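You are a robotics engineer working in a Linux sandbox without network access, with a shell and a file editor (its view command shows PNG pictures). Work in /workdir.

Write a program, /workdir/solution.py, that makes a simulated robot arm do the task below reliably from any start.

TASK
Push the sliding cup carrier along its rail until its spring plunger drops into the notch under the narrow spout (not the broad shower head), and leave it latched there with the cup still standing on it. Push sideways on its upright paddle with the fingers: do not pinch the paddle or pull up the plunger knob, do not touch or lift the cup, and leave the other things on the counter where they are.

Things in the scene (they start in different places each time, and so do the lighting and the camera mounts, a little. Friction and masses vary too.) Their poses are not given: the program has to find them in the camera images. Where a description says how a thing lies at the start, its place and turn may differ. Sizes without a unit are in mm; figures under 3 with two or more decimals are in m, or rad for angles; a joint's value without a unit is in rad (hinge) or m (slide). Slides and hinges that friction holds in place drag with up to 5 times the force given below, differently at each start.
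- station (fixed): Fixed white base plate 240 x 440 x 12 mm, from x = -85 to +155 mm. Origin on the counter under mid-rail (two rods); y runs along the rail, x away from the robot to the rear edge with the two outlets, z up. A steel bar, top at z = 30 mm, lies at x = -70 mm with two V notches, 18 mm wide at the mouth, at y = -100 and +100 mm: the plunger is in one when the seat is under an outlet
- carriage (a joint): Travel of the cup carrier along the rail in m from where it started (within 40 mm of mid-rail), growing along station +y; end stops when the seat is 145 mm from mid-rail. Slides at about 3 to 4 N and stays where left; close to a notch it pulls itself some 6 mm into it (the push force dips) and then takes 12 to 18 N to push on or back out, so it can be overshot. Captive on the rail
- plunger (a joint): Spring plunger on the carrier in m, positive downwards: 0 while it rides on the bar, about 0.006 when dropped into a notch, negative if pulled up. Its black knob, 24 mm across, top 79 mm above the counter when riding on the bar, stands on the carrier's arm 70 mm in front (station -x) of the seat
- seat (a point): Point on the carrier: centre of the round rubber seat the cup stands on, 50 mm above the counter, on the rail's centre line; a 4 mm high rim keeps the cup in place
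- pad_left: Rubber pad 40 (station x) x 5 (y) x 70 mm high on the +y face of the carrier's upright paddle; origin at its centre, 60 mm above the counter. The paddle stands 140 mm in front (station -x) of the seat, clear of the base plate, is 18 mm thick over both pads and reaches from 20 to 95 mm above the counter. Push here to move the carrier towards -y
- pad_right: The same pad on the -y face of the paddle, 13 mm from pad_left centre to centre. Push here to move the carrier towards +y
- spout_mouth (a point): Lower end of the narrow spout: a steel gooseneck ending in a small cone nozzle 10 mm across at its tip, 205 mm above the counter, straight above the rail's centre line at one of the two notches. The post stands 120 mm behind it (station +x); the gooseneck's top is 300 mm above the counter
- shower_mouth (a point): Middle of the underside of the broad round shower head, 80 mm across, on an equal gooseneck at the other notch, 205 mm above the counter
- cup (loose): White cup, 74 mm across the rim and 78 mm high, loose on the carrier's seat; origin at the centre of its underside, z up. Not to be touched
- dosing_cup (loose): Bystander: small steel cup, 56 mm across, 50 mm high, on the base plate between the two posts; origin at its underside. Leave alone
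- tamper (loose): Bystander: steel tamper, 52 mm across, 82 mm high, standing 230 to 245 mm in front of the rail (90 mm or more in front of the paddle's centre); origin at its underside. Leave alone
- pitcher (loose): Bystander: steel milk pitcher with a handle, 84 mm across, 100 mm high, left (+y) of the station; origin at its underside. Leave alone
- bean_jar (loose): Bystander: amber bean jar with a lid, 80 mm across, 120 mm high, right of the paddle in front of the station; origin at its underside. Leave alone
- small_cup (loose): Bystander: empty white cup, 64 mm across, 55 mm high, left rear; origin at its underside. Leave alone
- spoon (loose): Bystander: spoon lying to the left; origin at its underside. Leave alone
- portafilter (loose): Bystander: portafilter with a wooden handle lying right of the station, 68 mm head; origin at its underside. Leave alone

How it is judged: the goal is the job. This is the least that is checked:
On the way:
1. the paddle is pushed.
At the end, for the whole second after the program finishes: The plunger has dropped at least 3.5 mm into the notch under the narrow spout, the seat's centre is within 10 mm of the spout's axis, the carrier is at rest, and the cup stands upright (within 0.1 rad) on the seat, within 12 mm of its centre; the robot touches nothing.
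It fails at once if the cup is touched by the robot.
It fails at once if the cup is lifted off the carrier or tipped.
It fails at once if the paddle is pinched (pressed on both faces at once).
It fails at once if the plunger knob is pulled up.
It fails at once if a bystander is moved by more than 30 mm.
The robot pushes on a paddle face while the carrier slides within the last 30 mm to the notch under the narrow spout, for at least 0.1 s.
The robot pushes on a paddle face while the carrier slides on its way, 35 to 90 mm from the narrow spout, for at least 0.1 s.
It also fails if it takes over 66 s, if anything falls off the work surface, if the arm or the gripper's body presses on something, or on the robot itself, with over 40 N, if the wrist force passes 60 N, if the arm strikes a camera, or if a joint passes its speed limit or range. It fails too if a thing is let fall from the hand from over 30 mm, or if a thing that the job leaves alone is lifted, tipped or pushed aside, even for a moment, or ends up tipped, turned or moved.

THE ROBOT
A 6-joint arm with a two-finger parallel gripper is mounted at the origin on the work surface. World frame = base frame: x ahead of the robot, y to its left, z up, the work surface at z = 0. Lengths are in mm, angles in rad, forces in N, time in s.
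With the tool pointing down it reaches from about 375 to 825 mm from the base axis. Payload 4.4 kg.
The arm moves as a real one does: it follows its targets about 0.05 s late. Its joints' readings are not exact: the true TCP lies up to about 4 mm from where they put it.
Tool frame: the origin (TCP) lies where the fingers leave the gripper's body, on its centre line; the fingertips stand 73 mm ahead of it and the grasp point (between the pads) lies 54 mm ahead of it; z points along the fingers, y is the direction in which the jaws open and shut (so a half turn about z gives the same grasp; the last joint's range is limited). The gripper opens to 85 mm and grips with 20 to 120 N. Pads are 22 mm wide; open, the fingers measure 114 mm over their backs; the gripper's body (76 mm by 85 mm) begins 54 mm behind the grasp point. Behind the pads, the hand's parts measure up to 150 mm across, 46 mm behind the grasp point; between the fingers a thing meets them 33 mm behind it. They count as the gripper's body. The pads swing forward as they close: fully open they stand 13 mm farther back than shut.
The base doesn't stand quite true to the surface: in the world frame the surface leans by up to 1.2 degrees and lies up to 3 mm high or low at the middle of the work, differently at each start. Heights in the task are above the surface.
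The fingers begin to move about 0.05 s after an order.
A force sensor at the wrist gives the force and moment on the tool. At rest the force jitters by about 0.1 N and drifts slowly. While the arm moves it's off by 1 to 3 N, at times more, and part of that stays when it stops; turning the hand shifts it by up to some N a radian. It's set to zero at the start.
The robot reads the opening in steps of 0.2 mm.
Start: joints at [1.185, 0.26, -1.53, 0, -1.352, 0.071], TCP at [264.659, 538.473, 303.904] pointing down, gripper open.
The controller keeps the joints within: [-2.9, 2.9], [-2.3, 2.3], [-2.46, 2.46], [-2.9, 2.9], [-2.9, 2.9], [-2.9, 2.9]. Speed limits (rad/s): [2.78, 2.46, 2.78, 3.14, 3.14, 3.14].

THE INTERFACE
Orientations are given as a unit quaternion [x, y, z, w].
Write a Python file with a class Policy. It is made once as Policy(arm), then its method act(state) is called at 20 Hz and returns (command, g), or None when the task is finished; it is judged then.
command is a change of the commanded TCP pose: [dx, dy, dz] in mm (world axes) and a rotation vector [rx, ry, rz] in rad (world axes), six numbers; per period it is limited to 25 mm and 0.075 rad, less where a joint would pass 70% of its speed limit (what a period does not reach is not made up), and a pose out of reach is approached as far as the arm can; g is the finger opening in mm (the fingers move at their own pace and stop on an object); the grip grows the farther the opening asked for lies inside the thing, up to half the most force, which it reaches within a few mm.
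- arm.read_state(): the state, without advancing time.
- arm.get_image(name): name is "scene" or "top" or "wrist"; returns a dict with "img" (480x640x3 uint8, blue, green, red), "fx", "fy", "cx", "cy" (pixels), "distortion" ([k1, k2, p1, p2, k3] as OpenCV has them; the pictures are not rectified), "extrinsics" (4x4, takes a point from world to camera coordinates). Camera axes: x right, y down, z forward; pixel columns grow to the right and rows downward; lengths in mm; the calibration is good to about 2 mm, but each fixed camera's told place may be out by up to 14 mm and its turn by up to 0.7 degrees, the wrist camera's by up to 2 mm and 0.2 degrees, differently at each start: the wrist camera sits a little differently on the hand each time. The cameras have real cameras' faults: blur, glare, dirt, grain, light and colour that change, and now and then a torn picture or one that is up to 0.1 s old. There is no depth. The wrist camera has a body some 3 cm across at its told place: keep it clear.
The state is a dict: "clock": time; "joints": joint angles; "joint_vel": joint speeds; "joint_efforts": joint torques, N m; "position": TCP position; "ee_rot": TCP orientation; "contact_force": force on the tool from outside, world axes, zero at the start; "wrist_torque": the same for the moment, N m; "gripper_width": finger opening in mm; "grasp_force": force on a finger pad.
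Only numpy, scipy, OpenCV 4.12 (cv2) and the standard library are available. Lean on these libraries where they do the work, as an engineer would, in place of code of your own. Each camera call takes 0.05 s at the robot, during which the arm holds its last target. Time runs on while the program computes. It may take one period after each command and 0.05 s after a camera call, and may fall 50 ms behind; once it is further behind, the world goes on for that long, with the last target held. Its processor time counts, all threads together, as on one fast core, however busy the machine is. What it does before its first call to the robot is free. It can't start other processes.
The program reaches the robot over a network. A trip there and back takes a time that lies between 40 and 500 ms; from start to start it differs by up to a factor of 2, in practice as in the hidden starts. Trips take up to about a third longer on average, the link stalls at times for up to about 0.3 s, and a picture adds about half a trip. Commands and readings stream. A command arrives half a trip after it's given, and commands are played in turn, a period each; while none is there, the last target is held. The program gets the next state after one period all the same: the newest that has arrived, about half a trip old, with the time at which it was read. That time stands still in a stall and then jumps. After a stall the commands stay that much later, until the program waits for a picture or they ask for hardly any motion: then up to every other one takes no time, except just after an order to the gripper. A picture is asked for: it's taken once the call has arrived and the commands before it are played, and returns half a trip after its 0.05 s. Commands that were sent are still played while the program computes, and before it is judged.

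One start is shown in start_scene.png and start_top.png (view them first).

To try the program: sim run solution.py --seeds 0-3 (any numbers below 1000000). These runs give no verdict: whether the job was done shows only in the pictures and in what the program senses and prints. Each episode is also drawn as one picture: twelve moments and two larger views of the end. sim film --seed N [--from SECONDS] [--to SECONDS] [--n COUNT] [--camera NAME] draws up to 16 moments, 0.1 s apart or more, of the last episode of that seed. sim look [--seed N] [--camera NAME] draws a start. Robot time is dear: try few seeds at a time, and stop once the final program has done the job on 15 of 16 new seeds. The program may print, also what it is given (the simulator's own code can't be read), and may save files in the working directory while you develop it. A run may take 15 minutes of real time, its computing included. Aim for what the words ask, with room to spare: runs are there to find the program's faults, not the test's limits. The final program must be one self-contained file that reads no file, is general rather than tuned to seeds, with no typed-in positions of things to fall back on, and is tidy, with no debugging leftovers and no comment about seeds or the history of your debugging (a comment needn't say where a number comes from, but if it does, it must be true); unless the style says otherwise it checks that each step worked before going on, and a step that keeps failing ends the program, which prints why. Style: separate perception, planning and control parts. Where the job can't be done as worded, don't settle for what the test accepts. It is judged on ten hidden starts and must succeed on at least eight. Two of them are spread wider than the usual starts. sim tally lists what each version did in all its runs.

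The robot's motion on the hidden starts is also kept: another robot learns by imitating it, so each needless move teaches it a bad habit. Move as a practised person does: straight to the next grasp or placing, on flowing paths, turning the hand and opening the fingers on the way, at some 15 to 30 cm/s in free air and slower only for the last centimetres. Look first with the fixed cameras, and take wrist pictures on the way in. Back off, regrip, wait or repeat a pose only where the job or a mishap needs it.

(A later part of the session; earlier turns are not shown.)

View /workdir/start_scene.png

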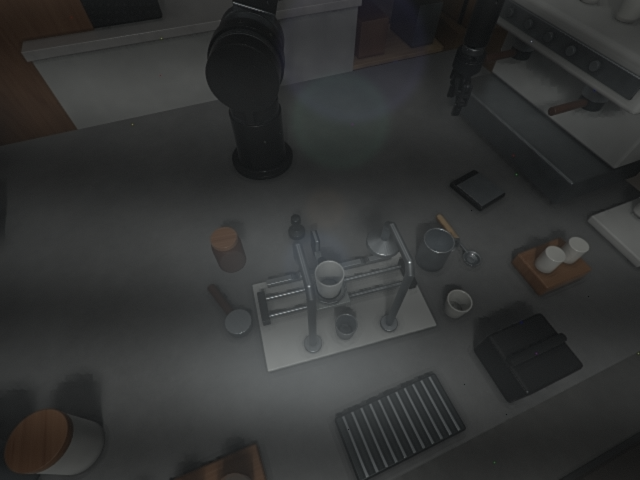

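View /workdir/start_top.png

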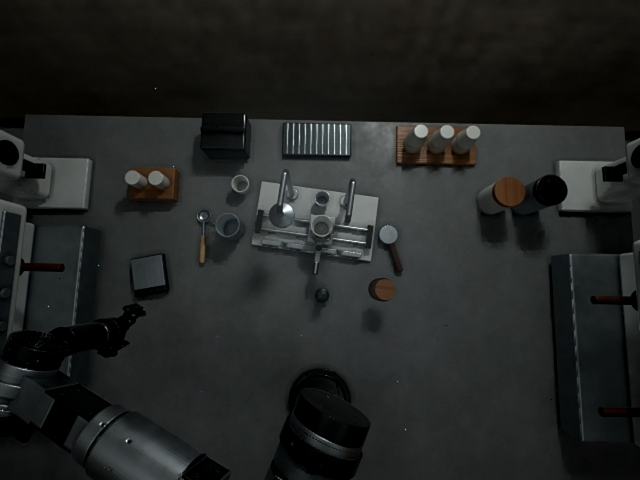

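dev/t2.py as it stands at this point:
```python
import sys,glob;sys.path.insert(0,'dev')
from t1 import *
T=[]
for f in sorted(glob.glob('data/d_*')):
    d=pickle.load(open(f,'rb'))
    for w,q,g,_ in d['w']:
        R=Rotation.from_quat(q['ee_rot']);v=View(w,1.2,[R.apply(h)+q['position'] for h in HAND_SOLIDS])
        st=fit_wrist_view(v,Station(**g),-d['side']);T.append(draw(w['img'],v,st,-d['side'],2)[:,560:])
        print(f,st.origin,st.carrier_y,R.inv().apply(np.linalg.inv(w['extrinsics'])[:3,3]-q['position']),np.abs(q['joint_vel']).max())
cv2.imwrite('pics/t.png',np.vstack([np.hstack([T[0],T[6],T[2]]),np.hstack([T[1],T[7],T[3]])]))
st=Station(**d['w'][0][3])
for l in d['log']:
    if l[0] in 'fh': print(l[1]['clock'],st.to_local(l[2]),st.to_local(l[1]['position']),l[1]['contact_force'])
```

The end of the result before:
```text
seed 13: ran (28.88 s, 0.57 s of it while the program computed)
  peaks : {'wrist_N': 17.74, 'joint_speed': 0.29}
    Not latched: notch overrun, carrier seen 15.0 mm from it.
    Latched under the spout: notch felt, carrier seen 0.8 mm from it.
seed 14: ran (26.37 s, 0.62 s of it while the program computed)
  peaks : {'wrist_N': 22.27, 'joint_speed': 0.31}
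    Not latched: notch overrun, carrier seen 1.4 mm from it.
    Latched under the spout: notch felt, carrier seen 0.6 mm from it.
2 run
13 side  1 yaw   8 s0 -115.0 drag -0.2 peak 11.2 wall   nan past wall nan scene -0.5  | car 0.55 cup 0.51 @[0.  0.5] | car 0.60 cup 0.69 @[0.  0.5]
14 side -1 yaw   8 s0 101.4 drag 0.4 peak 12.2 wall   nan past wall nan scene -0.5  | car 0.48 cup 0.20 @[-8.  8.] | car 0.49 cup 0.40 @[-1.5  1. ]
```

```bash
cd /workdir; sed -n '255,$p' solution.py
```

```bash
cd /workdir; sim run solution.py --seeds 1000-1007 | grep -v printed | sed 's/(forces.*limit)//'
```

```text
        rotation = Rotation.from_euler("z", yaw)
        plan = np.full((2 * half + 1, 2 * half + 1), 100, np.uint8)
        for part in base:
            corners = rotation.apply(part.corners)[:, :2] / cell + half
            cv2.fillConvexPoly(plan, cv2.convexHull(np.int32(corners * 16)), shades[part.tone],
                               cv2.LINE_AA, 4)
        plan = band_pass(plan.astype(np.float32))
        match = cv2.matchTemplate(counter, plan / np.linalg.norm(plan), cv2.TM_CCORR)
        _, score, _, (i, j) = cv2.minMaxLoc(match)
        found.append((score, Station(np.array([xs[i + half], ys[j + half], 0]), rotation)))
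    return [station for _, station in sorted(found, key=lambda f: -f[0])[:count]]


FRAME = ("base", "outlets")
LEVEL_SPREAD = np.array([10, 10, 0, 0, 0, 0.05, 10])
FIXED_SPREAD = np.array([10, 10, 8, 0.02, 0.02, 0.03, 10])    # takes up the camera's own error
WRIST_SPREAD = np.array([10, 10, 1, 0.003, 0.003, 0.03, 10])
MIN_SCORE = 0.2         # outline support below which a fit is not believed
MIN_CUP_SCORE = 0.15    # lower, as the cup is white on white
MIN_SHOWER_EVIDENCE = 0.2


@dataclass(frozen=True)
class Sighting:
    """What one fixed camera makes of the station."""
    station: Station
    score: float
    shower: float       # positive if the shower head's disc shows at +y, negative if at -y


def sight(view, guesses):
    """The best fit to a fixed camera's picture, starting from the guessed poses."""
    steps = step_grid(span(28, 4), span(28, 4), span(0.03, 0.03))
    fits = [refine(view, search(view, guess, FRAME, steps), FRAME, LEVEL_SPREAD, (2.5,))
            for guess in guesses]
    level = max(fits, key=lambda fit: Outline(view, fit, FRAME).score())
    fit = search(view, level, ("carrier", "cup"), step_grid(carrier=span(70, 1)))
    fit = refine(view, fit, FRAME + ("carrier",), FIXED_SPREAD, (2, 1.5, 1.2))
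    steps = step_grid(span(2, 2), span(2, 2))
    shower = sum(side * Outline(view, fit, ("shower",), side).scores(steps).max()
                 for side in (-1, 1))
    side = int(np.sign(shower))
    fit = refine(view, fit, FRAME + ("shower", "carrier"), FIXED_SPREAD, (2, 1.5, 1.2), side)
    score = min(Outline(view, fit, groups, side).score() for groups in (FRAME, ("carrier", "cup")))
    return Sighting(replace(level, carrier_y=fit.carrier_y), score, shower)


def locate_station(pictures, cameras_needed):
    """The station and the side (+1 or -1) of its narrow spout, from the fixed cameras."""
    views = [View(picture) for picture in pictures]
    guesses = [guess for view in views for guess in plate_candidates(view)]
    sightings = sorted((sight(view, guesses) for view in views), key=lambda s: -s.score)
    sightings = sightings[:cameras_needed]
    if sightings[-1].score < MIN_SCORE:
        raise StepFailed("the fixed cameras do not show the station clearly")
    origins = [s.station.origin for s in sightings]
    carrier_ys = [s.station.carrier_y for s in sightings]
    if np.ptp(origins, axis=0).max() > 65 or np.ptp(carrier_ys) > 6:
        raise StepFailed("the fixed cameras disagree about the station")
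    shower = np.mean([s.shower for s in sightings])
    if abs(shower) < MIN_SHOWER_EVIDENCE:
        raise StepFailed("the spout cannot be told from the shower head")
    rotation = Rotation.concatenate([s.station.rotation for s in sightings]).mean()
    return Station(np.mean(origins, axis=0), rotation, np.mean(carrier_ys)), -int(np.sign(shower))


def wrist_view(picture, state):
    """The wrist picture with the shut fingers masked out."""
    hand = Rotation.from_quat(state["ee_rot"])
    return View(picture, 1.2, [hand.apply(solid) + state["position"] for solid in HAND_SOLIDS])


def fit_close_up(view, station, spout_side):
    """The station fitted to a wrist view.

    This pins down the paddle and the rail's line, but shows too little of the base
    to say exactly how far along the rail the carrier is."""
    groups, shower_side = ("base", "carrier"), -spout_side
    fit = search(view, station, groups, step_grid(span(30, 2), span(30, 2)), shower_side)
    fit = refine(view, fit, groups, LEVEL_SPREAD, (6,), shower_side)
    fit = refine(view, fit, groups, WRIST_SPREAD, (5, 3, 2), shower_side)
    if Outline(view, fit, ("carrier",), shower_side).score() < MIN_SCORE:
        raise StepFailed("the wrist camera does not show the carrier where it should be")
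    return fit


def cup_stands(view, station, spout_side):
    """Whether an upright cup's outline shows on the seat."""
    seat = step_grid(span(8, 1), span(8, 1))
    return Outline(view, station, ("cup",), -spout_side).scores(seat).max() > MIN_CUP_SCORE


# ---------------------------------------------------------------------------
# Planning
# ---------------------------------------------------------------------------

PERIOD = 0.05
FINGER_LENGTH = 73.0
FINGER_HALF_WIDTH = 11.0
REACH = PADDLE_HALF_THICKNESS + FINGER_HALF_WIDTH  # hand to paddle, centre to centre, touching
PUSH_Z = PADDLE_TOP - 23 + FINGER_LENGTH           # fingers on the pad, knuckles above it
LOOK_Z = 275.0
STANDOFF = 25.0         # air between fingers and pad while the hand goes down or up
FREE_SPEED = 280.0
TOUCH_SPEED = 35.0
SLIDE_SPEED = 80.0
FEEL_SPEED = 12.0
CREEP_SPEED = 1.0
TURN_SPEED = 0.8
ACCELERATION = 550.0
FEEL_LENGTH = 21.0      # the last stretch before the notch, covered by feel
DIP_LENGTH = 6.7        # from where the push force dips to the bottom of the notch
NOTCH_DOUBT = 7.0       # how far the notch may be from where the cameras put it


def hand_rotation(station):
    """Fingers down with their flanks facing along the rail: stiff in the pushing
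    direction, and the wrist camera stays well clear of the outlets."""
    return station.rotation * Rotation.from_euler("xz", [np.pi, np.pi / 2])


def lane(y, z=PUSH_Z):
    """A point in the upright plane that the paddle travels in."""
    return np.array([PADDLE_X, y, z])


def bezier(*controls):
    return BPoly(np.array(controls, float)[:, None], [0, 1])(np.linspace(0, 1, 120))


def timed(*legs, end_speed=0.0):
    """One position per period along the (points, speed limit) legs, starting from rest."""
    points = np.vstack([legs[0][0][:1]] + [leg[1:] for leg, _ in legs])
    limits = np.concatenate([[0.0]] + [np.full(len(leg) - 1, speed) for leg, speed in legs])
    limits[-1] = end_speed
    along = np.r_[0, np.cumsum(np.linalg.norm(np.diff(points, axis=0), axis=1))]
    speeds = np.sqrt((limits ** 2 + 2 * ACCELERATION * abs(along - along[:, None])).min(1))
    times = np.r_[0, np.cumsum(2 * np.diff(along) / (speeds[1:] + speeds[:-1]))]
    ticks = np.linspace(0, times[-1], int(times[-1] / PERIOD) + 2)[1:]
    return np.column_stack([np.interp(ticks, times, axis) for axis in points.T])


def eased(path):
    """The rest-to-rest path with a softer start and stop, so that a picture at its end is steady."""
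    return uniform_filter1d(np.pad(path, ((1, 2), (0, 0)), "edge"), 4, axis=0, mode="nearest")


def look_point(carrier_y, direction):
    """Above and behind the paddle, for a push in the direction (+1 or -1 along the rail)."""
    return lane(carrier_y - direction * (REACH + STANDOFF), LOOK_Z)


def plan_approach(station, position, rotation, direction):
    """To the look point, curving into the lane early if the hand starts behind it."""
    start, goal = station.to_local(position), look_point(station.carrier_y, direction)
    via = (start + goal) / 2
    via[0] = min(via[0], PADDLE_X - 0.1 * (start[0] - PADDLE_X))
    turn_time = (hand_rotation(station) * rotation.inv()).magnitude() / TURN_SPEED
    speed = min(FREE_SPEED, np.linalg.norm(goal - start) / max(turn_time, PERIOD))
    return station.to_world(eased(timed((bezier(start, via, goal), speed))))


def plan_push(station, position, direction, notch_y):
    """Down beside the paddle, on to it, and along the rail until the notch is near."""
    touch = station.carrier_y - direction * REACH
    behind, near, moving = (touch + direction * d for d in (-STANDOFF, -6, 5))
    feel = notch_y - direction * (REACH + FEEL_LENGTH)
    bend = lane(behind, PUSH_Z + 25)
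    legs = [(bezier(station.to_local(position), lane(behind, PUSH_Z + 90), bend), FREE_SPEED),
            (bezier(bend, lane(behind), lane(near)), SLIDE_SPEED)]
    if direction * (feel - moving) > 1:
        legs += [(bezier(lane(near), lane(moving)), TOUCH_SPEED),
                 (bezier(lane(moving), lane(feel)), SLIDE_SPEED)]
    return station.to_world(timed(*legs, end_speed=FEEL_SPEED))


def feel_speed(commanded, last_dragging):
    """Slow to a creep where the notch's bottom can first be, so that the link's delay
    cannot carry the push through it. Both places are counted from the notch as seen."""
    bottom = np.clip(last_dragging + DIP_LENGTH, -NOTCH_DOUBT, NOTCH_DOUBT)
    return np.clip((bottom - commanded) / (2 * PERIOD), CREEP_SPEED, FEEL_SPEED)


def plan_retreat(station, position, direction):
    """Off the pad and up in one curve."""
    start = station.to_local(position)
    behind = start[1] - direction * STANDOFF
    curve = bezier(start, lane(behind, start[2]), lane(behind, start[2] + 10), lane(behind, LOOK_Z))
    return station.to_world(eased(timed((curve, FREE_SPEED))))


# ---------------------------------------------------------------------------
# Control
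# ---------------------------------------------------------------------------

SHUT = 0.0
TRIES = 3
FORCE_LIMIT = 45.0
MAX_OVERRUN = 1.5       # of the fingers past the felt bottom; about half is only the arm's give
MAX_SEEN_MISS = 5.0     # of the carrier from the notch, for a picture to bear out what was felt


class NotchFeel:
    """Reads the push force: a steady drag, a dip as the plunger drops, a steep rise at the bottom.

    Places are the fingers' progress, zero with the carrier at the notch as seen."""
    DIP = 2.3           # fall below the drag that counts as the dip
    RISE = 3.5          # excess over the drag that marks the bottom even with no dip before it
    USUAL_DRAG = 5.5
    MOUTH = -13.0       # the drag is measured before this place
    ENOUGH = 4          # readings in motion that establish the drag, or the dip

    def __init__(self, carrier_place, earlier_drag):
        """A push too short to measure its own drag takes the earlier one and goes by the rise."""
        self.drag = max(earlier_drag, self.USUAL_DRAG)
        self.sliding_from = max(carrier_place + 4, -FEEL_LENGTH - 4)
        self.drag_readings = []
        self.dip_readings = 0
        self.previous = (-np.inf, 0.0)
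        self.last_dragging = self.farthest = -np.inf
        self.bottom = None

    def reached(self, place):
        self.farthest = max(self.farthest, place)

    def add(self, place, force):
        self.reached(place)
        place_before, force_before = self.previous
        self.previous = (place, force)
        moving = place - place_before > FEEL_SPEED * PERIOD / 3
        if moving and self.sliding_from < place < self.MOUTH:
            self.drag_readings.append(force)
        near = place > -NOTCH_DOUBT
        if near and force > self.drag + self.RISE:
            self.bottom = place
        if len(self.drag_readings) < self.ENOUGH:
            return

        self.drag = np.median(self.drag_readings)
        level = self.drag - self.DIP
        in_dip = self.dip_readings >= self.ENOUGH
        if force <= level:
            self.dip_readings += moving
            if force_before > level and not in_dip:
                self.last_dragging = np.interp(level, [force, force_before], [place, place_before])
        elif not (in_dip and near):
            self.last_dragging, self.dip_readings = place, 0
        elif place - self.last_dragging > 0.75 * DIP_LENGTH:
            self.bottom = place

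    def overran(self):
        return self.bottom is not None and self.farthest - self.bottom > MAX_OVERRUN


class Policy:
    """Runs the job as a generator that yields one command per period."""

    def __init__(self, arm):
        self.arm = arm
        self.state = None
        self.position = self.rotation = None    # the pose commanded so far
        self.drag = 0.0
        self.link_stalled = False
        self.commands = self._job()

    def act(self, state):
        self.link_stalled = self.state is not None and state["clock"] == self.state["clock"]
        self.state = state
        try:
            return next(self.commands, None)
        except StepFailed as failure:
            print(f"Giving up: {failure}.")
            return None

    def _job(self):
        self._adopt_measured_pose()
        station, spout_side = self._retry(self._survey)
        notch_y, direction = spout_side * NOTCH_Y, spout_side
        yield from self._approach(station, direction)

        # The paddle's position is the wrist camera's, its place on the rail the fixed cameras'.
        _, fit = self._look(station, spout_side)
        station = replace(fit, carrier_y=station.carrier_y)
        station = replace(station, origin=station.origin + fit.paddle() - station.paddle())

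        felt_shift = 0.0    # of the station along its rail, from where it is seen
        for attempt in range(TRIES):
            target = replace(station, origin=station.to_world([0, felt_shift, 0]))
            if attempt:
                yield from self._approach(target, direction)
            feel = yield from self._push(target, direction, notch_y)
            felt_shift += direction * (feel.bottom or 0.0)
            expected = replace(station, carrier_y=notch_y + direction * feel.farthest)
            view, fit = self._look(expected, spout_side)
            station = replace(station, carrier_y=station.to_local(fit.paddle())[1])
            miss = notch_y - station.carrier_y
            felt = "not felt" if feel.bottom is None else "overrun" if feel.overran() else "felt"
            finding = f"notch {felt}, carrier seen {abs(miss):.1f} mm from it"
            if felt == "felt" and abs(miss) < MAX_SEEN_MISS:
                if not cup_stands(view, fit, spout_side):
                    raise StepFailed("the carrier is latched, but the cup is not seen on its seat")
                print(f"Latched under the spout: {finding}.")
                return
            print(f"Not latched: {finding}.")
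            direction = -direction if feel.overran() else np.sign(miss)
        raise StepFailed(f"the carrier did not latch in {TRIES} pushes")

    @staticmethod
    def _retry(step):
        """The result of step(last_try), tried again if it fails."""
        for _ in range(TRIES - 1):
            try:
                return step(False)
            except StepFailed as failure:
                print(f"Looking again: {failure}.")
        return step(True)

    def _survey(self, last_try):
        pictures = [self.arm.get_image(name) for name in ("top", "scene")]
        return locate_station(pictures, cameras_needed=1 if last_try else 2)

    def _look(self, station, spout_side):
        def close_up(_):
            picture = self.arm.get_image("wrist")
            self.state = self.arm.read_state()
            view = wrist_view(picture, self.state)
            return view, fit_close_up(view, station, spout_side)

        view, fit = self._retry(close_up)
        turn_short = (Rotation.from_quat(self.state["ee_rot"]) * self.rotation.inv()).magnitude()
        if np.linalg.norm(self.state["position"] - self.position) > 8 or turn_short > 0.05:
            print("The hand is not where it was sent; going on from where it is.")
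            self._adopt_measured_pose()
        return view, fit

    def _adopt_measured_pose(self):
        self.position = np.array(self.state["position"], float)
        self.rotation = Rotation.from_quat(self.state["ee_rot"])

    def _approach(self, station, direction):
        path = plan_approach(station, self.position, self.rotation, direction)
        yield from self._follow(path, hand_rotation(station))

    def _push(self, station, direction, notch_y):
        """Push until the notch's bottom is felt, the notch is passed or the force is too high,
        then withdraw. Returns what was felt."""
        def place(position):
            return direction * (station.to_local(position)[1] - notch_y) + REACH

        def advance():
            path = plan_push(station, self.position, direction, notch_y)
            yield from self._follow(path, hand_rotation(station), turn_share=0.3)
            while place(self.position) < NOTCH_DOUBT + 2:
                speed = feel_speed(place(self.position), feel.last_dragging)
                if self.link_stalled and speed <= CREEP_SPEED:
                    speed = 0.0
                yield from self._follow([self.position + along * speed * PERIOD])

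        along = station.rotation.apply([0, direction, 0])
        tare = np.array(self.state["contact_force"], float)
        feel = NotchFeel(direction * (station.carrier_y - notch_y), self.drag)
        for command in advance():
            yield command
            force = self.state["contact_force"] - tare
            feel.add(place(self.state["position"]), -force @ along)
            if feel.bottom is not None:
                break
            if np.linalg.norm(force) > FORCE_LIMIT:
                print("The push met too much force; backing off.")
                break
        # Readings lag the commands, so the push's true end shows only during the retreat.
        for command in self._follow(plan_retreat(station, self.position, direction)):
            yield command
            feel.reached(place(self.state["position"]))
        self.drag = feel.drag
        return feel

    def _follow(self, path, rotation=None, turn_share=1.0):
        """Stream the path, turning smoothly to the rotation over its first turn_share."""
        turn = np.zeros(3) if rotation is None else (rotation * self.rotation.inv()).as_rotvec()
        phase = np.minimum(np.linspace(0, 1 / turn_share, len(path) + 1), 1)
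        for point, share in zip(path, np.diff(3 * phase ** 2 - 2 * phase ** 3)):
            command = np.r_[point - self.position, turn * share]
            self.position = point
            self.rotation = Rotation.from_rotvec(turn * share) * self.rotation
            yield command, SHUT
```

```text
seed 1000: ran (12.89 s, 0.61 s of it while the program computed)
  peaks : {'wrist_N': 13.99, 'joint_speed': 0.26}
    Latched under the spout: notch felt, carrier seen 1.0 mm from it.
seed 1001: ran (13.92 s, 0.57 s of it while the program computed)
  peaks : {'wrist_N': 10.59, 'joint_speed': 0.27}
    Latched under the spout: notch felt, carrier seen 0.1 mm from it.
seed 1002: ran (12.53 s, 0.54 s of it while the program computed)
  peaks : {'wrist_N': 11.22, 'joint_speed': 0.28}
    Latched under the spout: notch felt, carrier seen 1.1 mm from it.
seed 1003: ran (12.41 s, 0.6 s of it while the program computed)
  peaks : {'wrist_N': 10.65, 'joint_speed': 0.28}
    Latched under the spout: notch felt, carrier seen 0.5 mm from it.
seed 1004: ran (12.72 s, 0.54 s of it while the program computed)
  peaks : {'wrist_N': 10.1, 'joint_speed': 0.36}
    Latched under the spout: notch felt, carrier seen 1.1 mm from it.
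seed 1005: ran (12.62 s, 0.55 s of it while the program computed)
  peaks : {'wrist_N': 10.77, 'joint_speed': 0.24}
    Latched under the spout: notch felt, carrier seen 0.6 mm from it.
seed 1006: ran (13.09 s, 0.51 s of it while the program computed)
  peaks : {'wrist_N': 11.06, 'joint_speed': 0.28}
    Latched under the spout: notch felt, carrier seen 0.2 mm from it.
seed 1007: ran (12.83 s, 0.45 s of it while the program computed)
  peaks : {'wrist_N': 9.24, 'joint_speed': 0.3}
    Latched under the spout: notch felt, carrier seen 1.1 mm from it.
seed 1000 drawn, picture: /workdir/pics/film_55_1000.png
seed 1001 drawn, picture: /workdir/pics/film_55_1001.png
seed 1002 drawn, picture: /workdir/pics/film_55_1002.png
seed 1003 drawn, picture: /workdir/pics/film_55_1003.png
seed 1004 drawn, picture: /workdir/pics/film_55_1004.png
seed 1005 drawn, picture: /workdir/pics/film_55_1005.png
seed 1006 drawn, picture: /workdir/pics/film_55_1006.png
seed 1007 drawn, picture: /workdir/pics/film_55_1007.png
8 run
```

```bash
cd /workdir; sim run solution.py --seeds 1008-1015 | grep -v -E "printed|drawn" | sed 's/(forces.*limit)//'; python3 - <<'E'
import cv2,glob,numpy as np
T=[]
for s in range(1000,1016):
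    im=cv2.imread(sorted(glob.glob(f'pics/film_*_{s}.png'))[-1])
    t=[cv2.resize(x,(330,250),interpolation=2) for x in(im[70:200,70:240],im[520:650,970:1140],im[675:,:600])]
    t=np.hstack([cv2.convertScaleAbs(x,alpha=255/np.percentile(x,99.7)) for x in t]);cv2.putText(t,str(s),(5,20),0,.7,(0,255,255),2);T.append(t)
cv2.imwrite('pics/t.png',np.vstack([np.hstack(T[i:i+2]) for i in range(0,16,2)]))
E
sim film --seed 1004 --from 4.5 --to 11 --n 12 --camera wrist; sim tally
```

View /workdir/pics/t.png

```text
seed 1008: ran (13.19 s, 0.57 s of it while the program computed)
  peaks : {'wrist_N': 11.41, 'joint_speed': 0.28}
    Latched under the spout: notch felt, carrier seen 1.2 mm from it.
seed 1009: ran (12.78 s, 0.48 s of it while the program computed)
  peaks : {'wrist_N': 9.12, 'joint_speed': 0.3}
    Latched under the spout: notch felt, carrier seen 0.8 mm from it.
seed 1010: ran (12.86 s, 0.47 s of it while the program computed)
  peaks : {'wrist_N': 11.17, 'joint_speed': 0.32}
    Latched under the spout: notch felt, carrier seen 0.5 mm from it.
seed 1011: ran (11.67 s, 0.49 s of it while the program computed)
  peaks : {'wrist_N': 11.33, 'joint_speed': 0.22}
    Latched under the spout: notch felt, carrier seen 0.2 mm from it.
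seed 1012: ran (13.37 s, 0.47 s of it while the program computed)
  peaks : {'wrist_N': 15.49, 'joint_speed': 0.29}
    Latched under the spout: notch felt, carrier seen 0.7 mm from it.
seed 1013: ran (12.52 s, 0.45 s of it while the program computed)
  peaks : {'wrist_N': 8.41, 'joint_speed': 0.31}
    Latched under the spout: notch felt, carrier seen 0.6 mm from it.
seed 1014: ran (13.2 s, 0.47 s of it while the program computed)
  peaks : {'wrist_N': 12.43, 'joint_speed': 0.25}
    Latched under the spout: notch felt, carrier seen 0.2 mm from it.
seed 1015: ran (12.42 s, 0.42 s of it while the program computed)
  peaks : {'wrist_N': 9.56, 'joint_speed': 0.27}
    Latched under the spout: notch felt, carrier seen 0.2 mm from it.
8 run
picture: /workdir/pics/part_0_1004.png
version 1, dev/cap.py: 24 runs, on seeds 0-23; peak wrist force 0 N, highest fall 0 mm, largest shift of a thing to be left alone 0 mm
version 2, dev/coarse.py: 2 runs, on seeds 9-10; peak wrist force 1 N, highest fall 0 mm, largest shift of a thing to be left alone 0 mm
version 3, dev/diag.py: 5 runs, on seeds 0-4; peak wrist force 21 N, highest fall 0 mm, largest shift of a thing to be left alone 0 mm
version 4, dev/logged.py: 6 runs, on seeds 4-9; peak wrist force 24 N, highest fall 0 mm, largest shift of a thing to be left alone 0 mm
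version 5, dev/logged.py: 6 runs, on seeds 1-6; peak wrist force 15 N, highest fall 0 mm, largest shift of a thing to be left alone 0 mm
version 6, dev/logged.py: 2 runs, on seeds 13-14; peak wrist force 19 N, highest fall 0 mm, largest shift of a thing to be left alone 0 mm
version 7, dev/logged.py: 2 runs, on seeds 13-14; peak wrist force 22 N, highest fall 0 mm, largest shift of a thing to be left alone 0 mm
version 8, solution.py as it stands: 16 runs, on seeds 1000-1015; peak wrist force 16 N, highest fall 0 mm, largest shift of a thing to be left alone 0 mm
```

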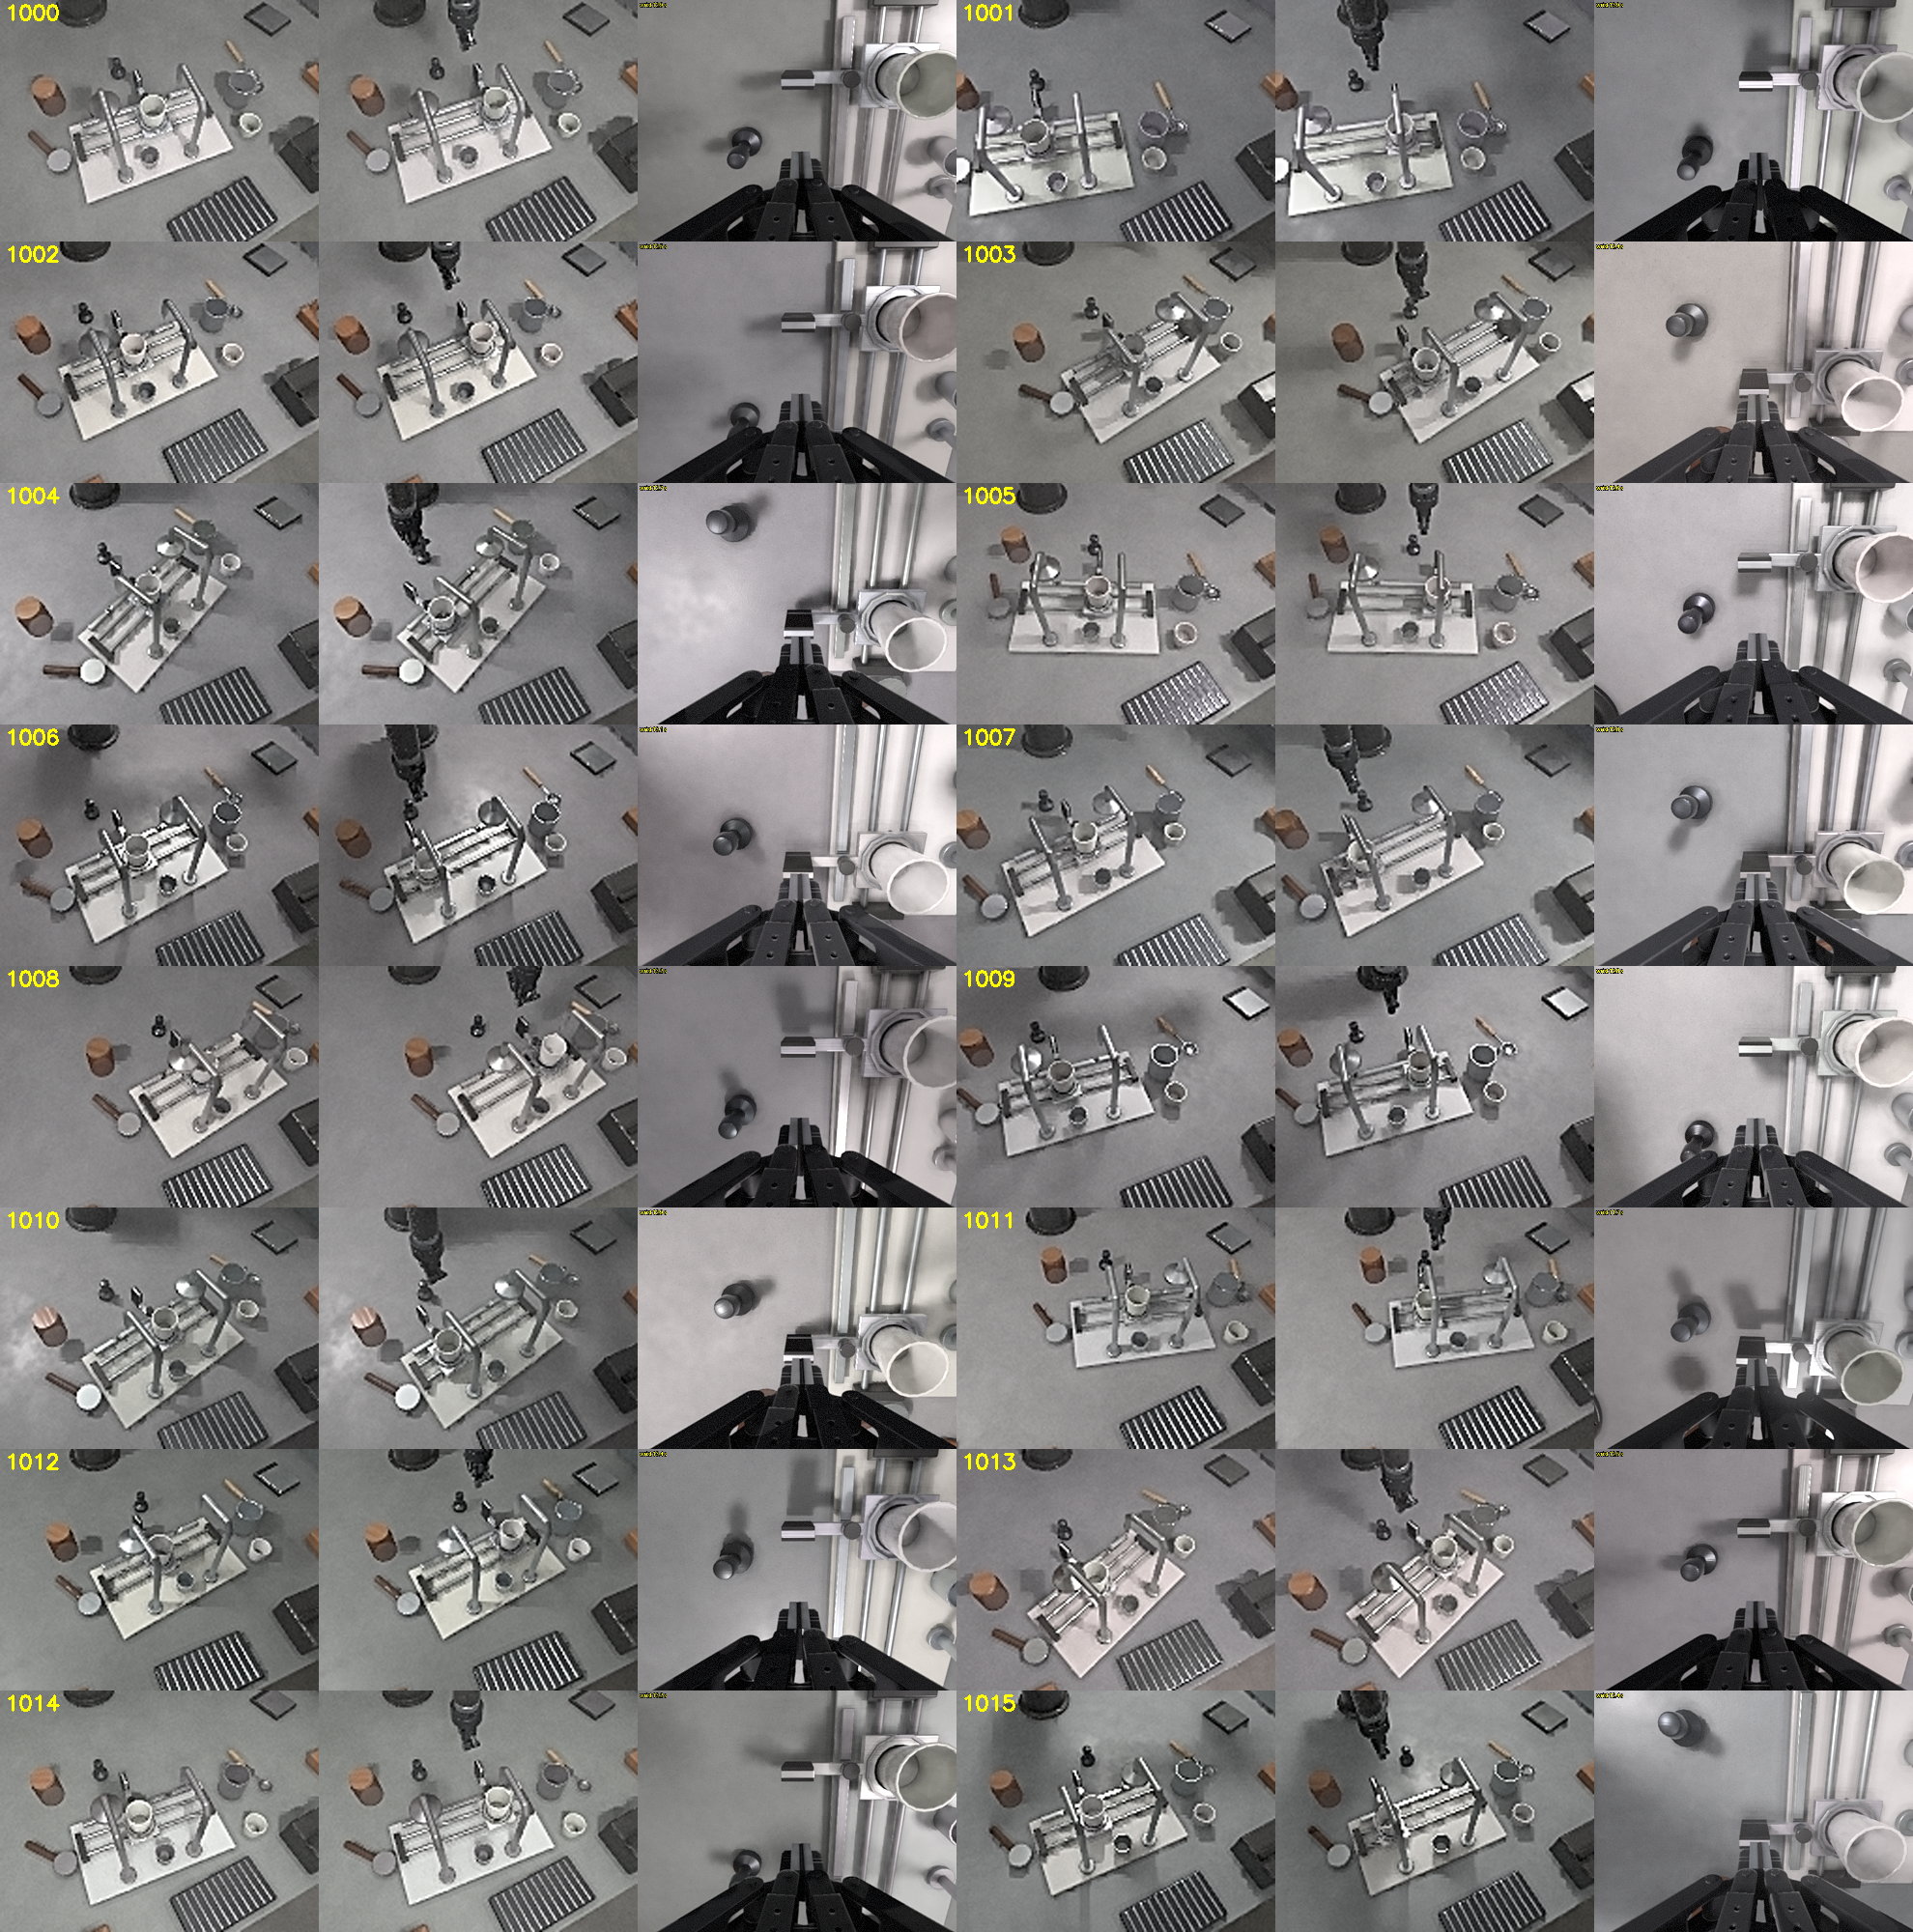

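View /workdir/pics/part_0_1004.png

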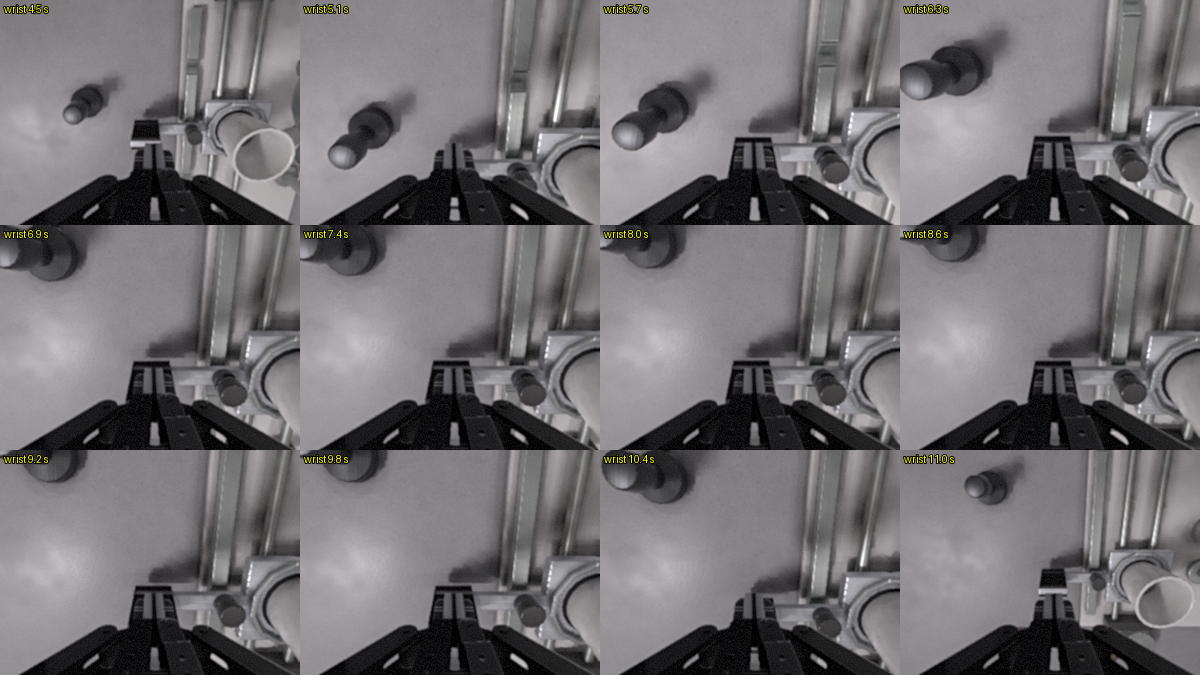

